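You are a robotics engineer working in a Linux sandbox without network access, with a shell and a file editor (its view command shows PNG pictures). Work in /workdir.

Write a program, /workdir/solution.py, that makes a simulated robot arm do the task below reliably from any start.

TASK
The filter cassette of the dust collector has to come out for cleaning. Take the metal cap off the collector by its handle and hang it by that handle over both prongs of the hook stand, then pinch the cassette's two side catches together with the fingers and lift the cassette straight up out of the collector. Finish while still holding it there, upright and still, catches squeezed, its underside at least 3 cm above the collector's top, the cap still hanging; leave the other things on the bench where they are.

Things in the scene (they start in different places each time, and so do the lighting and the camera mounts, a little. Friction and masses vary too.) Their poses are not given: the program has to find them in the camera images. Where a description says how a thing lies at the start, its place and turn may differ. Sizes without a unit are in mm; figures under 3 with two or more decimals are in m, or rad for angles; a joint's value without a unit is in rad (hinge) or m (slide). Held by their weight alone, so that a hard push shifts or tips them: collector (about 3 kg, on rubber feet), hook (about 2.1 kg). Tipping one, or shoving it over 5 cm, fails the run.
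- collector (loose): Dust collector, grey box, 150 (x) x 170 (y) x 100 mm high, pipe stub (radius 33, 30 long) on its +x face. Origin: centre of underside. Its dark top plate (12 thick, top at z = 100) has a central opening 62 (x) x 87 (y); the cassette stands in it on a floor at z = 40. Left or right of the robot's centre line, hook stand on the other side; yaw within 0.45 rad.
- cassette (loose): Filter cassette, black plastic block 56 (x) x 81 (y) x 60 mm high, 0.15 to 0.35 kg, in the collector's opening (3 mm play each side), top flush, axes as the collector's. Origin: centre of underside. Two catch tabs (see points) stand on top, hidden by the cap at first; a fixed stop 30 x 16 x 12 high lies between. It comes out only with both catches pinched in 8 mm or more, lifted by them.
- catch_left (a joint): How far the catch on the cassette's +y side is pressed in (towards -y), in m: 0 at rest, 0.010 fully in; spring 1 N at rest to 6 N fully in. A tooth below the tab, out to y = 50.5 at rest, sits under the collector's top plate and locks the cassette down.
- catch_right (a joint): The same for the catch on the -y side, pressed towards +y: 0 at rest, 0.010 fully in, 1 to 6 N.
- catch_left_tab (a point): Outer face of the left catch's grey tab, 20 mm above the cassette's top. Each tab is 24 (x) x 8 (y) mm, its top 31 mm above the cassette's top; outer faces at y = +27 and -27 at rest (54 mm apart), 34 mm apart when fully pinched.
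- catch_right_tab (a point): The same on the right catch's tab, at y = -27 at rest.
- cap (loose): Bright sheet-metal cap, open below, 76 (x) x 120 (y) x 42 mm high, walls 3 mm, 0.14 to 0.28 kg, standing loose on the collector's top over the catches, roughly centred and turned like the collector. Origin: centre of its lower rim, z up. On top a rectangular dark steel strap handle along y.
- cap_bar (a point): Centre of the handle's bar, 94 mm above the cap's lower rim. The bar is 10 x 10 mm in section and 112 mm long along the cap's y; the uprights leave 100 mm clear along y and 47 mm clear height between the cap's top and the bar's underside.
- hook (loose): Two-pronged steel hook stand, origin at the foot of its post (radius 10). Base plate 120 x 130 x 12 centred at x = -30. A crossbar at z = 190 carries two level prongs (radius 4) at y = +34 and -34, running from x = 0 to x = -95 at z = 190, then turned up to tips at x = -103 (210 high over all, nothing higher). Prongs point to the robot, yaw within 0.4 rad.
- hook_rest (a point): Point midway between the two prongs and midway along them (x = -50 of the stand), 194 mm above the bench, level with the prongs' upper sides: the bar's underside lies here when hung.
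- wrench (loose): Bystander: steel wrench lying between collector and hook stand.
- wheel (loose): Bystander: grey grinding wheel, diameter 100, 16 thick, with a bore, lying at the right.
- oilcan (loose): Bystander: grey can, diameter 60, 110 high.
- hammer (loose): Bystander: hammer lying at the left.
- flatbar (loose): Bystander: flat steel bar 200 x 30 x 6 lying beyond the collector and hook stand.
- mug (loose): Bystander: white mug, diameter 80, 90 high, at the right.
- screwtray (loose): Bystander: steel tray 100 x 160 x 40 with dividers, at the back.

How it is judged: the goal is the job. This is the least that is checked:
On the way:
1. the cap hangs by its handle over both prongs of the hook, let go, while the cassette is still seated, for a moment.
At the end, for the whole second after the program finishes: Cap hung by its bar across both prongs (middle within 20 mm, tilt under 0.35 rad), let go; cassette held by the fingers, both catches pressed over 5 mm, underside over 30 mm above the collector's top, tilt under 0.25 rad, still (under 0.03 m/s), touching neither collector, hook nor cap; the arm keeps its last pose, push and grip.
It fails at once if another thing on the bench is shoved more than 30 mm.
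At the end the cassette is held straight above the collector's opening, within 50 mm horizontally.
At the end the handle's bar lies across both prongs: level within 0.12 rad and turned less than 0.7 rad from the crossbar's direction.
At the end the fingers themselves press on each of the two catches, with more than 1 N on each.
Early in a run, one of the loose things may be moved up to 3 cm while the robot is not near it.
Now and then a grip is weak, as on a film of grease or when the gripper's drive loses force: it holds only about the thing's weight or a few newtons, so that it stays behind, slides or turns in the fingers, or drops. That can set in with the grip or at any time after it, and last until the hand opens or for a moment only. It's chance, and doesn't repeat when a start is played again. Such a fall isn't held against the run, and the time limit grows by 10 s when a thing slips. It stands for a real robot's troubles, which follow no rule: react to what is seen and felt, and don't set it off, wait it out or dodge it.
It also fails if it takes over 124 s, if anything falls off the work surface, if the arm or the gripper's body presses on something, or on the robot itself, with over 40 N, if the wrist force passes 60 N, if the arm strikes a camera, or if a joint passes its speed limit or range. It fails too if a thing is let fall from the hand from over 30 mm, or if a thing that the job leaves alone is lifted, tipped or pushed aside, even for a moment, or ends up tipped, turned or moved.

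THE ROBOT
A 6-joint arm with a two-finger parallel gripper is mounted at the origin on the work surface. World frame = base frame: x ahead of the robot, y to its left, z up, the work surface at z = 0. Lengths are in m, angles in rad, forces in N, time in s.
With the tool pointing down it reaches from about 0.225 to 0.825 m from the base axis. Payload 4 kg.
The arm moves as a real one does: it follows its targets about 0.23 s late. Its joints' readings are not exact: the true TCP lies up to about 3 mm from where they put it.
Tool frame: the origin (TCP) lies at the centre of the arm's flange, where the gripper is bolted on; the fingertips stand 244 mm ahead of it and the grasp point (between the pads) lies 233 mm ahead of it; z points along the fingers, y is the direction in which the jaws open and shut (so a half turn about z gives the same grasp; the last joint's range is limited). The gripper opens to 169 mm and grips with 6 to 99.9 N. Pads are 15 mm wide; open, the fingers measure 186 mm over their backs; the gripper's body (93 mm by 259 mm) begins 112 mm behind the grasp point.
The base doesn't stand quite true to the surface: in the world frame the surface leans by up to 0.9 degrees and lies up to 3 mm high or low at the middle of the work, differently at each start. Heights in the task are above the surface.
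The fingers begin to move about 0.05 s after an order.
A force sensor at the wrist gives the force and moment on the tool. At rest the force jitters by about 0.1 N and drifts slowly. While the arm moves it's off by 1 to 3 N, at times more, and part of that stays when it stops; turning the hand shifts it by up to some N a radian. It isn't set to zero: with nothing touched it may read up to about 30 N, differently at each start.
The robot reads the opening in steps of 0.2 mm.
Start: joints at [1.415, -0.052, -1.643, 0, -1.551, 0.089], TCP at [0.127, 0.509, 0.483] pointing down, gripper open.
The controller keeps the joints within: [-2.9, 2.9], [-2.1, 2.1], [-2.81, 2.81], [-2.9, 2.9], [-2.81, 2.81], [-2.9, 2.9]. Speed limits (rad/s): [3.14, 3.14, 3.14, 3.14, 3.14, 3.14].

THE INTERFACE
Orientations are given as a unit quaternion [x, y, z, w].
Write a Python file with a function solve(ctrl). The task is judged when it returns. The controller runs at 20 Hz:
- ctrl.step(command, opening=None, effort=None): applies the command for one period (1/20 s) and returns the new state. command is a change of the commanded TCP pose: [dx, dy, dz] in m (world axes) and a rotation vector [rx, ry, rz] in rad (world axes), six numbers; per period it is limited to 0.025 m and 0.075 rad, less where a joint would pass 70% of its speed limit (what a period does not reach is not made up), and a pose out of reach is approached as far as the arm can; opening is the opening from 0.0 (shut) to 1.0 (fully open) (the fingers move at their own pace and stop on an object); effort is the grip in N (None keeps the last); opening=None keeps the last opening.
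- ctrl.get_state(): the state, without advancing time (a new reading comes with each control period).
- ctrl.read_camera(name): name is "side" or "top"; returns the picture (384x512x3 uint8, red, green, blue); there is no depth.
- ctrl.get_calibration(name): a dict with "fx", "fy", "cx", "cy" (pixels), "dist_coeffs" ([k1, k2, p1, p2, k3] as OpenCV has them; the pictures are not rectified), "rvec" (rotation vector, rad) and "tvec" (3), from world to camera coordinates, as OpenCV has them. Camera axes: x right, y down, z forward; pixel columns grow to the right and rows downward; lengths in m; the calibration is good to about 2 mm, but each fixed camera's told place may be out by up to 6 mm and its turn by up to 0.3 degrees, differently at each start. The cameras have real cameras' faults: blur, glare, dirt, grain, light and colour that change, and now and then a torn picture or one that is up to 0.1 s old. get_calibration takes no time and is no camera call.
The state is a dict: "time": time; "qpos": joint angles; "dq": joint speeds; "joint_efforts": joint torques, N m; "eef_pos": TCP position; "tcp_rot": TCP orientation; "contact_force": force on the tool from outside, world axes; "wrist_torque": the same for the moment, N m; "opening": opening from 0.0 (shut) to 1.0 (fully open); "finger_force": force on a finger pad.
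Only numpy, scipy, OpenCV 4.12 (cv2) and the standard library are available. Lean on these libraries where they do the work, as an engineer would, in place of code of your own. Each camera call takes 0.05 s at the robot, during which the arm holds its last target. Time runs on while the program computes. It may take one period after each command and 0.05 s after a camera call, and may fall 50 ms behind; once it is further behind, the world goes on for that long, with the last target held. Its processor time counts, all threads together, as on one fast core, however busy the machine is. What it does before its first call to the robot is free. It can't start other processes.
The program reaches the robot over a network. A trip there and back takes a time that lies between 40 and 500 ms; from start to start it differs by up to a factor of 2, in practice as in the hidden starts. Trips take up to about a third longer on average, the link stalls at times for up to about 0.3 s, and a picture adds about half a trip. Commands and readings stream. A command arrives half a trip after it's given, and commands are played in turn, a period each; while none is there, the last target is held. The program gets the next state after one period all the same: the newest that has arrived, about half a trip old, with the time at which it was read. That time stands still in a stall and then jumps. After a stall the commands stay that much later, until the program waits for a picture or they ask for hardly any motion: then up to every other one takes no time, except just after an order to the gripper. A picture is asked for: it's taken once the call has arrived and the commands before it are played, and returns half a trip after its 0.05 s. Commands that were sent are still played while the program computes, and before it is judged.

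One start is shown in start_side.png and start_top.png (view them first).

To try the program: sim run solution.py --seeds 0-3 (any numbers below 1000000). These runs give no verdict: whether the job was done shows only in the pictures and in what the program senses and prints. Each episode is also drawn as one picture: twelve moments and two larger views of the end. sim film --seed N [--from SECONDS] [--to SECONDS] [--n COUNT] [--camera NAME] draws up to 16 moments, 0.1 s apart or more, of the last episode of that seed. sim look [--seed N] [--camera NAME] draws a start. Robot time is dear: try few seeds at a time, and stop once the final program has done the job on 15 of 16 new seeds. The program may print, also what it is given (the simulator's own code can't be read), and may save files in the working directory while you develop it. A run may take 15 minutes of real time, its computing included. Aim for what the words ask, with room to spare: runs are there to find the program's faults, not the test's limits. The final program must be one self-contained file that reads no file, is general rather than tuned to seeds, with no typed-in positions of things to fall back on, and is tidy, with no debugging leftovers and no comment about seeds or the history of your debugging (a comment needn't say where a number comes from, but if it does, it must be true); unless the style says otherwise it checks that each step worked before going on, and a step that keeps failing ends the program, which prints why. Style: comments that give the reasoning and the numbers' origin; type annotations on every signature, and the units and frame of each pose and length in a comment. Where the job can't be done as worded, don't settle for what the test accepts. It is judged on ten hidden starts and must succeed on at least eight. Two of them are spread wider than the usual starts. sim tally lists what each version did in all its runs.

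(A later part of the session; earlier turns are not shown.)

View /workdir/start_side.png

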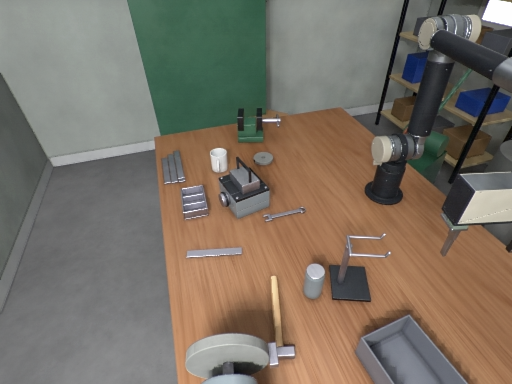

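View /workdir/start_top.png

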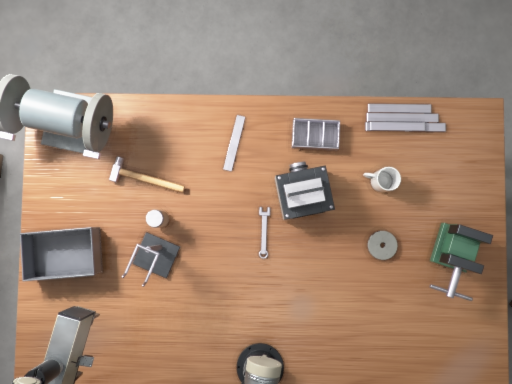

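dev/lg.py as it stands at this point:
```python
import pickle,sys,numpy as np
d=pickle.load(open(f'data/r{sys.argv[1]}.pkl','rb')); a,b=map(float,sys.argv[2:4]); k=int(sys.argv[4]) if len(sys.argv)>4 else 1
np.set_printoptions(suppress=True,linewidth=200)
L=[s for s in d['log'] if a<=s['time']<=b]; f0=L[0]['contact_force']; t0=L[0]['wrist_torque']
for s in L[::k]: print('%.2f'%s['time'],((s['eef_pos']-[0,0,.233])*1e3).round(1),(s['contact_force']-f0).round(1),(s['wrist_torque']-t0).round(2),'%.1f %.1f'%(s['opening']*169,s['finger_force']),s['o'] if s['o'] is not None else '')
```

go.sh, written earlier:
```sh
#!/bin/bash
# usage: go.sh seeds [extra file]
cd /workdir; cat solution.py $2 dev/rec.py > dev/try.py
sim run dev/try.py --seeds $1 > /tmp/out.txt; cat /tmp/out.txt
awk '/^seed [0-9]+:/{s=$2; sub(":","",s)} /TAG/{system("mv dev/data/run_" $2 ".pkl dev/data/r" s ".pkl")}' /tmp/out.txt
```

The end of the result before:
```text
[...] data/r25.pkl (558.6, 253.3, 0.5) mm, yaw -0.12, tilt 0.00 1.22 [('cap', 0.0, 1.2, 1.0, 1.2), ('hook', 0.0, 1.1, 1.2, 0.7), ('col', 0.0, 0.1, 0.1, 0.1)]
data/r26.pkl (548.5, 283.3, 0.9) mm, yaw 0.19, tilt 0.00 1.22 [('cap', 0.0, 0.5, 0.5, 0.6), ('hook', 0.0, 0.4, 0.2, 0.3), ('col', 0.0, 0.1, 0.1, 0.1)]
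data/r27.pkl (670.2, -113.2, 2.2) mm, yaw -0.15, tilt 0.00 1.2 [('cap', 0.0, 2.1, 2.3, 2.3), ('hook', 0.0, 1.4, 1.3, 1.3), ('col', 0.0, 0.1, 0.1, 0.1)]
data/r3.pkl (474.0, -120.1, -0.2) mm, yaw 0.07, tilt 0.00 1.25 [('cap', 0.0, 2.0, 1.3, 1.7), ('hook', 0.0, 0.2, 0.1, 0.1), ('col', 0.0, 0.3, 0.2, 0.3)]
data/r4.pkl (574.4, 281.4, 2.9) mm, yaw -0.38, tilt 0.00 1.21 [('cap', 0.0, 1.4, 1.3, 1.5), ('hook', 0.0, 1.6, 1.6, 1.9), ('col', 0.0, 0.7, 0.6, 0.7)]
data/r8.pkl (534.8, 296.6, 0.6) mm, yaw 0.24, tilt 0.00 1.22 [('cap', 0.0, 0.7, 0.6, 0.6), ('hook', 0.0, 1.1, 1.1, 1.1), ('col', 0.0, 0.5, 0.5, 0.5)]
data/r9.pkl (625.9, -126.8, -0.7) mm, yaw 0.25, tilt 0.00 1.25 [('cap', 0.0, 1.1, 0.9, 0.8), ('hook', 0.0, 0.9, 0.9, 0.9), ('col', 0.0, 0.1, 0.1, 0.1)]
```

```bash
cd /workdir; cat > dev/inject.py <<'E'

# ---- development only: faults (kind, n-th close order or Job method, delay in s)
PLAN=eval(open('/workdir/dev/plan.txt').read())
class _Inj:
    def __init__(s,c):
        s.c=c; tag='%05d'%(abs(c.get_calibration('top')['tvec'][2])*1e7%1e5); s.plan=list(PLAN.get(tag,[])); s.n=0; s.mark=None; s.k=0; s.left=0
    def __getattr__(s,a): return getattr(s.c,a)
    def step(s,cmd,opening=None,effort=None):
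        if opening is not None:
            s.left=0; s.mark=None
            if opening==0: s.n+=1; s.mark=s.n; s.k=0
        s.k+=1
        if s.plan and s.plan[0][1]==s.mark and s.k*0.05>=s.plan[0][2]:
            st=s.c.get_state(); kind=s.plan.pop(0)[0]; print('INJECT',kind,st['time'])
            if kind=='weak': effort=6.0
            else: s.left=7; opening=(0.014 if st['opening']<0.1 else 0.058)/0.169
        elif s.left:
            s.left-=1
            if not s.left: opening=0.0
        return s.c.step(cmd,opening,effort)
_e=Job.enter_hook
def _e2(self,g):
    i=self.ctrl
    while not isinstance(i,_Inj): i=i.c
    i.mark='enter'; i.k=0; return _e(self,g)
Job.enter_hook=_e2
_solve0=solve
def solve(ctrl): _solve0(_Inj(ctrl))
E
echo "{'56862':[('weak',1,0.1),('weak',3,1.8)],'82744':[('weak',1,1.1),('drop',3,1.9)],'50703':[('drop',1,1.9)],'93365':[('drop','enter',1.45)]}" > dev/plan.txt; dev/go.sh 0-3 dev/inject.py | grep -v -e printed -e TAG
```

```text
seed 0: ran (70.38 s, 1.48 s of it while the program computed)
  peaks (forces smoothed over 0.04 s; joint_speed as a share of its limit): {'wrist_N': 8.26, 'joint_speed': 0.54}
     12.5 s  hook at (556.5, -114.1, 2.8) mm, yaw 0.18, tilt 0.00, support 0.49
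     12.5 s  collector at (435.6, 143.9, 5.4) mm, yaw -0.43, tilt 0.00, support 0.49
     12.5 s  cap at (435.3, 148.9, 105.0) mm, yaw -0.39, tilt 0.00, support 0.63
    INJECT weak 18.5333
     19.2 s  the grip on the bar is weak; gripping again
     37.7 s  cap at (-59.4, 0.3, 105.3) mm, yaw -0.01, tilt 0.00 from the hook, support 0.42
     37.7 s  cassette at (1.1, 2.2, 40.8) mm, yaw -0.01, tilt 0.00 from the collector, support 0.39
     43.7 s  tabs pinched to 31.3 mm with 20.0 N
    INJECT weak 44.3917
     55.4 s  lifting the cassette, try 1: the grip went weak, so the cassette was put back
     59.6 s  cassette at (1.5, 1.1, 59.6) mm, yaw -0.01, tilt 0.00 from the collector, support 0.37
     65.3 s  tabs pinched to 31.1 mm with 20.0 N
     68.7 s  done: the cap hangs and the cassette is held above the collector
seed 1: ran (90.96 s, 1.33 s of it while the program computed)
  peaks (forces smoothed over 0.04 s; joint_speed as a share of its limit): {'wrist_N': 8.82, 'joint_speed': 0.55}
     11.2 s  hook at (457.8, 319.8, 2.7) mm, yaw -0.07, tilt 0.01, support 0.45
     11.2 s  collector at (465.0, -138.0, 3.5) mm, yaw 0.41, tilt 0.00, support 0.46
     11.2 s  cap at (468.6, -140.7, 102.9) mm, yaw 0.36, tilt 0.00, support 0.49
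    INJECT weak 18.75
     30.6 s  cap at (45.4, -458.0, 99.2) mm, yaw 0.43, tilt 0.01 from the hook, support 0.51
     30.6 s  hanging the cap, try 1: the grip went weak, so the cap was put back
     43.2 s  cap at (45.0, -455.4, 98.9) mm, yaw 0.42, tilt 0.01 from the hook, support 0.52
     43.2 s  hanging the cap, try 2: it slipped out of the fingers
    INJECT drop 50.725
     56.6 s  cap at (27.2, -466.1, 98.5) mm, yaw 0.42, tilt 0.01 from the hook, support 0.51
     56.6 s  hanging the cap, try 3: it slipped out of the fingers
     80.0 s  cap at (-58.9, 0.8, 104.8) mm, yaw -0.01, tilt 0.00 from the hook, support 0.40
     80.0 s  cassette at (-1.2, -2.3, 39.4) mm, yaw -0.01, tilt 0.02 from the collector, support 0.36
     86.0 s  tabs pinched to 31.3 mm with 20.0 N
     89.4 s  done: the cap hangs and the cassette is held above the collector
seed 2: ran (62.98 s, 1.4 s of it while the program computed)
  peaks (forces smoothed over 0.04 s; joint_speed as a share of its limit): {'wrist_N': 7.55, 'joint_speed': 0.55}
     13.4 s  hook at (591.2, -110.8, -1.5) mm, yaw -0.36, tilt 0.00, support 0.42
     13.4 s  collector at (596.1, 158.0, 2.5) mm, yaw -0.37, tilt 0.00, support 0.47
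     13.4 s  cap at (598.4, 156.9, 101.9) mm, yaw -0.31, tilt 0.00, support 0.57
    INJECT drop 21.7333
     27.9 s  cap at (-102.7, 245.2, 101.9) mm, yaw 0.05, tilt 0.00 from the hook, support 0.57
     27.9 s  hanging the cap, try 1: it slipped out of the fingers
     51.0 s  cap at (-56.2, -0.5, 104.5) mm, yaw 0.00, tilt 0.02 from the hook, support 0.43
     51.0 s  cassette at (1.2, 1.3, 39.6) mm, yaw -0.00, tilt 0.00 from the collector, support 0.38
     57.5 s  tabs pinched to 31.3 mm with 20.0 N
     61.2 s  done: the cap hangs and the cassette is held above the collector
seed 3: ran (57.38 s, 1.4 s of it while the program computed)
  peaks (forces smoothed over 0.04 s; joint_speed as a share of its limit): {'wrist_N': 38.75, 'joint_speed': 0.54}
     12.0 s  hook at (539.7, 147.3, -0.9) mm, yaw -0.28, tilt 0.01, support 0.47
     12.0 s  collector at (474.0, -120.1, -0.2) mm, yaw 0.07, tilt 0.00, support 0.38
     12.0 s  cap at (472.7, -118.8, 98.9) mm, yaw 0.05, tilt 0.00, support 0.51
    INJECT drop 25.75
     31.9 s  cap at (-89.3, -4.1, 106.4) mm, yaw -0.00, tilt 0.00 from the hook, support 0.35
     31.9 s  hanging the cap, try 1: it slipped out of the fingers
     46.1 s  cap at (-58.5, 0.6, 103.9) mm, yaw -0.00, tilt 0.00 from the hook, support 0.38
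     46.1 s  cassette at (-1.8, -2.2, 37.6) mm, yaw -0.00, tilt 0.01 from the collector, support 0.56
     52.2 s  tabs pinched to 31.3 mm with 20.0 N
     55.7 s  done: the cap hangs and the cassette is held above the collector
seed 0 drawn, picture: /workdir/pics/film_54_0.png
seed 1 drawn, picture: /workdir/pics/film_54_1.png
seed 2 drawn, picture: /workdir/pics/film_54_2.png
seed 3 drawn, picture: /workdir/pics/film_54_3.png
4 run
```

```bash
cd /workdir/dev; python3 lg.py 3 25.6 28 1; python3 lg.py 3 36 41 3; echo; python3 lg.py 1 36.3 39.5 2
```

```text
25.66 [410.5 184.8 222.8] [0. 0. 0.] [0. 0. 0.] 9.8 20.0 
25.71 [414.8 183.5 222.8] [-0.3 -0.9 -0.4] [-0.14 -0.07 -0.02] 9.8 20.0 
25.75 [418.7 182.3 222.8] [-0.4  0.4 -0.4] [-0.11 -0.06 -0.01] 9.8 20.0 
25.80 [423.8 180.8 222.8] [ 0.3 -0.2  0.5] [-0.12 -0.07 -0.01] 9.8 20.0 0.08284023668639053
25.86 [430.2 178.9 222.8] [ 0.6 -1.3 -0.1] [-0.14 -0.11 -0.01] 9.8 20.0 
25.89 [434.  177.8 222.8] [-0.2 -0.5  0.2] [-0.12 -0.09 -0.02] 9.8 20.0 
25.95 [440.8 175.9 222.8] [ 0.4 -1.5 -1.5] [-0.13 -0.1  -0.02] 9.8 20.0 
26.00 [446.7 174.3 222.9] [ 0.9  0.3 -1.4] [-0.07 -0.24 -0.01] 9.8 20.0 
26.06 [453.1 172.1 222.8] [ 0.5 -0.1 -1.5] [-0.14 -0.11 -0.02] 9.8 20.0 
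26.10 [457.5 170.4 222.9] [ 0.5  1.  -1.4] [-0.09 -0.13 -0.02] 9.8 20.0 
26.15 [462.5 168.3 222.8] [ 2.9 -2.9 -0. ] [-0.51 -0.32 -0.02] 9.8 20.0 0.0
26.20 [466.8 167.2 222.9] [ 0.7 -0.   1.3] [-0.12 -0.12 -0.01] 11.2 0.0 
26.26 [471.1 166.1 223.3] [ 1.2 -0.4  2.7] [-0.14 -0.15 -0.01] 13.1 0.0 
26.28 [472.7 165.7 223.4] [ 1.  -0.3  2. ] [-0.13 -0.15 -0.01] 13.5 0.0 
26.35 [476.1 164.9 223.4] [ 1.  -0.6  2. ] [-0.14 -0.16 -0.01] 13.9 0.0 
26.41 [478.  164.5 223.3] [ 1.2 -0.9  2.1] [-0.14 -0.15 -0.01] 13.9 0.0 
26.46 [479.1 164.3 223. ] [ 0.8 -0.4  2.2] [-0.14 -0.14 -0.01] 13.9 0.0 
26.51 [479.8 164.2 222.5] [ 0.2 -0.4  2.1] [-0.13 -0.12 -0.01] 13.9 0.0 
26.55 [480.2 164.2 221.9] [ 0.2 -0.6  1.9] [-0.14 -0.1  -0.01] 12.1 0.0 
26.60 [480.7 164.4 221.4] [ 0.4 -0.9  2.5] [-0.14 -0.09 -0.01] 5.1 0.0 
26.63 [481.1 164.5 221. ] [ 0.7 -0.4  2.8] [-0.13 -0.14 -0.  ] 2.5 0.0 
26.70 [481.3 164.5 218.5] [ 0.4 -0.5  2.7] [-0.13 -0.11 -0.02] 0.6 0.0 0.22485207100591714
26.75 [481.3 164.5 215.9] [ 0.6 -0.6  2.1] [-0.12 -0.11 -0.01] 0.4 0.0 
26.81 [481.3 164.4 212.3] [ 1.1 -0.8  2.3] [-0.15 -0.11 -0.02] 0.4 0.0 
26.84 [481.3 164.4 211.1] [ 0.7 -0.3 19.5] [-0.14  0.02 -0.02] 0.4 9.6 
26.90 [481.3 164.3 210.7] [-1.3 -0.8 30.9] [-0.13  0.47 -0.02] 0.4 14.4 
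26.95 [481.4 164.3 210.4] [-2.4 -0.4 36.7] [-0.01  0.78 -0.02] 0.4 17.1 
26.98 [481.4 164.4 210.2] [-2.7 -0.4 38.4] [ 0.05  0.8  -0.02] 0.4 17.6 
27.06 [481.8 164.3 209.6] [-0.2 -1.9 41.5] [-0.41  0.13 -0.01] 0.4 18.2 
27.10 [482.7 163.5 209.1] [ 1.6 -2.9 39.4] [-0.91 -0.42 -0.02] 2.2 17.1 
27.16 [483.7 162.9 208.5] [ 4.8 -3.4 36.4] [-0.65 -1.14 -0.  ] 12.3 14.5 
27.20 [483.7 162.9 208. ] [ 5.3 -2.8 35.6] [-0.42 -1.01 -0.02] 21.7 13.2 
27.25 [483.6 162.9 207.3] [ 5.6 -0.9 22.4] [-0.21 -0.91 -0.02] 31.9 5.7 
27.30 [482.2 163.9 202.2] [-3.5  7.5 -1.7] [ 0.69  0.27 -0.  ] 35.9 0.0 
27.33 [481.2 165.  199.5] [-0.7 -2.8  1.8] [-0.62 -0.59 -0.02] 36.8 2.7 
27.40 [481.7 164.7 198.3] [3.8 0.1 5.6] [-0.13 -0.85 -0.02] 37.6 1.7 
27.46 [481.8 163.7 197. ] [ 1.6 -0.2  2.5] [-0.22 -0.44 -0.  ] 37.8 1.2 
27.50 [481.6 164.  196.3] [2.3 0.4 3. ] [-0.1  -0.55 -0.01] 38.0 1.1 
27.56 [481.6 163.7 195.9] [ 3.4 -0.7  3.4] [-0.25 -0.76  0.  ] 38.0 1.5 
27.58 [481.6 163.6 195.9] [ 3.5 -2.1  1.4] [-0.42 -0.74 -0.03] 38.0 1.2 
27.64 [481.5 163.6 195.3] [ 2.5 -0.8 -0.3] [-0.22 -0.72 -0.02] 38.0 1.1 
27.70 [481.4 163.6 195. ] [ 2.5 -1.4 -0.5] [-0.27 -0.84 -0.01] 38.0 1.5 
27.75 [481.5 163.6 195.1] [ 4.2 -1.8  1.6] [-0.4  -1.09 -0.  ] 38.0 2.0 
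27.79 [481.4 163.6 195. ] [ 3.3 -1.6  0.4] [-0.3  -0.86 -0.  ] 38.0 1.4 
27.86 [481.3 163.5 195. ] [ 3.2 -1.8  2.1] [-0.31 -0.81 -0.01] 38.0 1.5 
27.90 [481.3 163.5 195. ] [ 3.1 -1.4  1.6] [-0.31 -0.76 -0.01] 38.0 1.3 
27.95 [481.2 163.5 195. ] [ 2.4 -1.4  0.6] [-0.27 -0.7  -0.  ] 38.0 1.3 
36.02 [451.7 168.4 248.3] [0. 0. 0.] [0. 0. 0.] 38.0 0.0 
36.19 [451.6 168.4 232.1] [-0.1  0.2  0.3] [-0.01 -0.01  0.  ] 38.0 0.0 
36.34 [451.5 168.4 216.7] [-0.6 -0.3 -0.2] [ 0.   -0.02  0.  ] 38.0 0.0 
36.48 [451.4 168.3 204.6] [-0.5 -1.8 -0.3] [ 0.   -0.02 -0.01] 38.0 0.0 
36.63 [451.4 168.3 197.3] [-0.8 -1.1 -0.4] [-0.01 -0.   -0.  ] 38.0 0.0 
36.77 [451.4 168.3 195.1] [-0.6 -1.1 -0.6] [ 0.01 -0.01  0.01] 38.0 0.0 
36.93 [451.4 168.3 194.4] [-0.5 -1.2 -0.3] [-0.01 -0.    0.  ] 38.0 0.0 
37.09 [451.3 168.3 194.3] [-0.3 -0.9 -0.4] [-0.01 -0.    0.01] 38.0 0.0 
37.23 [451.3 168.3 194.2] [-0.4 -0.9 -0.4] [ 0.   -0.01 -0.  ] 38.0 0.0 
37.38 [451.3 168.3 194.1] [-0.3 -1.  -0.2] [-0.   -0.01  0.  ] 38.0 0.0 
37.53 [451.3 168.3 194.1] [-0.3 -0.9 -0.3] [ 0.01 -0.02 -0.  ] 16.7 0.0 
37.69 [451.3 168.3 194.1] [-0.2 -1.1 -0.3] [-0.01 -0.05 -0.  ] 9.8 20.0 
37.84 [451.3 168.3 194.1] [-0.2 -1.1 -0.3] [-0.02 -0.04 -0.  ] 9.8 20.0 
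37.97 [451.3 168.3 194.1] [-0.2 -1.2 -0.3] [-0.02 -0.05 -0.01] 9.8 20.0 
38.14 [451.3 168.3 194.1] [-0.2 -1.2 -0.4] [-0.   -0.05  0.01] 9.8 20.0 
38.27 [451.3 168.3 194.1] [-0.2 -1.3 -0.4] [-0.03 -0.05 -0.01] 9.8 20.0 
38.43 [451.  168.2 197. ] [-1.2 -0.7 -3.3] [0.01 0.03 0.01] 9.8 20.0 
38.58 [452.1 168.6 202.9] [-0.5 -1.  -2.1] [-0.01  0.01 -0.  ] 9.8 20.0 
38.72 [456.4 169.2 205.2] [-0.6 -0.4 -2.7] [0.09 0.06 0.01] 9.8 20.0 
38.88 [468.2 167.2 205.2] [-1.7 -1.4 -2.8] [-0.01  0.01  0.01] 9.8 20.0 
39.01 [476.5 164.6 204.9] [-0.6 -1.6 -2.6] [ 0.02 -0.06  0.  ] 9.8 20.0 
39.18 [480.5 164.2 202.5] [-0.3 -1.5 -2.5] [-0.02  0.03 -0.  ] 9.8 20.0 
39.34 [481.6 164.6 199.4] [ 0.1 -0.4 -3. ] [ 0.02 -0.01  0.01] 9.8 20.0 
39.48 [481.4 164.5 197.4] [-0.4 -0.6 -3.2] [ 0.01 -0.01  0.  ] 9.8 20.0 
39.63 [481.3 164.4 196.4] [-0.4 -0.7 -2.5] [ 0.01 -0.01  0.  ] 9.8 20.0 
39.79 [481.2 164.3 196.1] [-0.7 -1.  -2.5] [ 0.01 -0.02  0.01] 9.8 20.0 
39.93 [481.1 164.4 195.9] [-0.7 -0.9 -2.4] [0.01 0.   0.01] 9.8 20.0 
40.07 [481.1 164.5 195.9] [-0.7 -1.  -2.4] [ 0.01 -0.01  0.  ] 9.8 20.0 
40.24 [481.  164.7 195.8] [-0.6 -0.9 -2.6] [ 0.01 -0.01  0.  ] 9.8 20.0 
40.38 [481.  164.7 195.8] [-0.7 -1.  -2.5] [0.01 0.   0.  ] 9.8 20.0 
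40.54 [481.  164.7 194.8] [-0.7 -1.1 -2.5] [ 0.01 -0.01  0.01] 9.8 20.0 
40.67 [481.  164.7 194.7] [-0.7 -1.2 -1.3] [0.   0.04 0.  ] 9.8 20.0 
40.83 [481.  164.7 194.7] [-0.8 -1.  -0.3] [0.01 0.06 0.  ] 9.8 20.0 
40.99 [481.  164.7 194.6] [-0.8 -0.9  0.3] [0.06 0.07 0.  ] 9.8 20.0 

36.34 [ 470.  -140.2  192.1] [0. 0. 0.] [0. 0. 0.] 38.0 0.0 
36.45 [ 470.  -140.2  191.8] [-0.1 -0.   0.3] [-0. -0.  0.] 38.0 0.0 
36.55 [ 470.  -140.2  191.7] [-0.  0. -0.] [-0.01 -0.01 -0.  ] 38.0 0.0 0.0
36.64 [ 470.  -140.2  191.6] [ 0.1 -0.1 -0. ] [-0.   -0.01 -0.01] 38.0 0.0 
36.75 [ 470.  -140.2  191.6] [ 0.1 -0.1  0.1] [-0.01  0.   -0.01] 38.0 0.0 
36.84 [ 470.  -140.2  191.5] [ 0.  -0.1  0. ] [-0.   -0.01  0.  ] 38.0 0.0 
36.94 [ 470.  -140.2  191.5] [-0.  -0.   0.2] [-0.   -0.   -0.01] 26.1 0.0 
37.05 [ 470.2 -140.1  191.4] [ 0.3 -0.8 -2.3] [-0.1   0.02 -0.02] 9.8 20.0 
37.14 [ 470.3 -140.   191.3] [ 0.4  0.  -0.5] [-0.01 -0.02 -0.02] 9.8 20.0 
37.25 [ 470.3 -140.   191.3] [0.5 0.  0.2] [-0.04 -0.03 -0.02] 9.8 20.0 
37.35 [ 470.3 -140.   191.3] [ 0.6 -0.1  0.2] [-0.02 -0.03 -0.01] 9.8 20.0 
37.44 [ 470.3 -140.   191.3] [0.5 0.1 0.1] [-0.03 -0.03 -0.01] 9.8 20.0 
37.54 [ 470.3 -140.   191.3] [ 0.5 -0.   0. ] [-0.02 -0.03 -0.01] 9.8 20.0 
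37.64 [ 470.3 -140.   191.3] [ 0.6 -0.   0.1] [-0.01 -0.04 -0.01] 9.8 20.0 
37.75 [ 470.2 -140.   191.7] [ 0.9 -0.1 -3.9] [-0.05 -0.01 -0.01] 9.8 20.0 
37.84 [ 469.7 -140.   196.9] [ 0.2 -0.6 -2.7] [-0.03 -0.01 -0.  ] 9.8 20.0 
37.94 [ 470.1 -140.1  208.2] [-0.8  0.6 -1.6] [ 0.02 -0.06 -0.  ] 9.2 19.9 
38.04 [ 470.4 -140.2  222.1] [-0.5  0.5 -0.2] [-0.   -0.01 -0.01] 1.4 0.0 0.22485207100591714
38.15 [ 470.3 -140.2  233.6] [-0.2  0.6  0.9] [-0.01 -0.01 -0.01] 0.4 0.0 
38.25 [ 470.1 -140.2  239. ] [ 1.  -0.   0.1] [-0.01 -0.01 -0.01] 0.4 0.0 
38.35 [ 470.1 -140.2  241. ] [ 0.7 -0.5  0.2] [-0.01 -0.   -0.01] 0.4 0.0 
38.42 [ 470.  -140.2  241.6] [ 0.5 -0.3 -0.2] [-0.02 -0.01 -0.02] 9.0 0.0 
38.55 [ 470.  -140.2  242. ] [ 0.5 -0.2 -0.4] [-0.01 -0.01 -0.02] 33.7 0.0 
38.65 [ 470.  -140.2  242.1] [ 0.5 -0.1 -0.2] [-0.01 -0.01 -0.01] 37.4 0.0 
38.75 [ 470.  -140.2  242.2] [ 0.5 -0.2 -0.1] [-0.   -0.01 -0.01] 38.0 0.0 
38.85 [ 470.  -140.2  242.3] [ 0.6 -0.3 -0.1] [-0.01 -0.   -0.01] 38.0 0.0 
38.95 [ 470.  -140.2  242.3] [ 0.4 -0.1 -0.1] [-0.01  0.01 -0.01] 38.0 0.0 
39.05 [ 470.  -140.2  242.3] [ 0.4 -0.2 -0.3] [-0.01 -0.01 -0.02] 38.0 0.0 
39.15 [ 470.  -140.2  242.5] [ 0.3 -0.1 -0.5] [-0.01  0.   -0.01] 38.0 0.0 
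39.25 [ 470.  -140.2  244.9] [ 0.   0.3 -0.8] [-0.01 -0.   -0.  ] 38.0 0.0 
39.35 [ 470.  -140.2  250.7] [-0.3  0.5 -0.4] [-0.01  0.   -0.01] 38.0 0.0 
39.44 [ 470.  -140.2  255.8] [-0.3  0.3  0.2] [-0.01 -0.02 -0.01] 38.0 0.0
```

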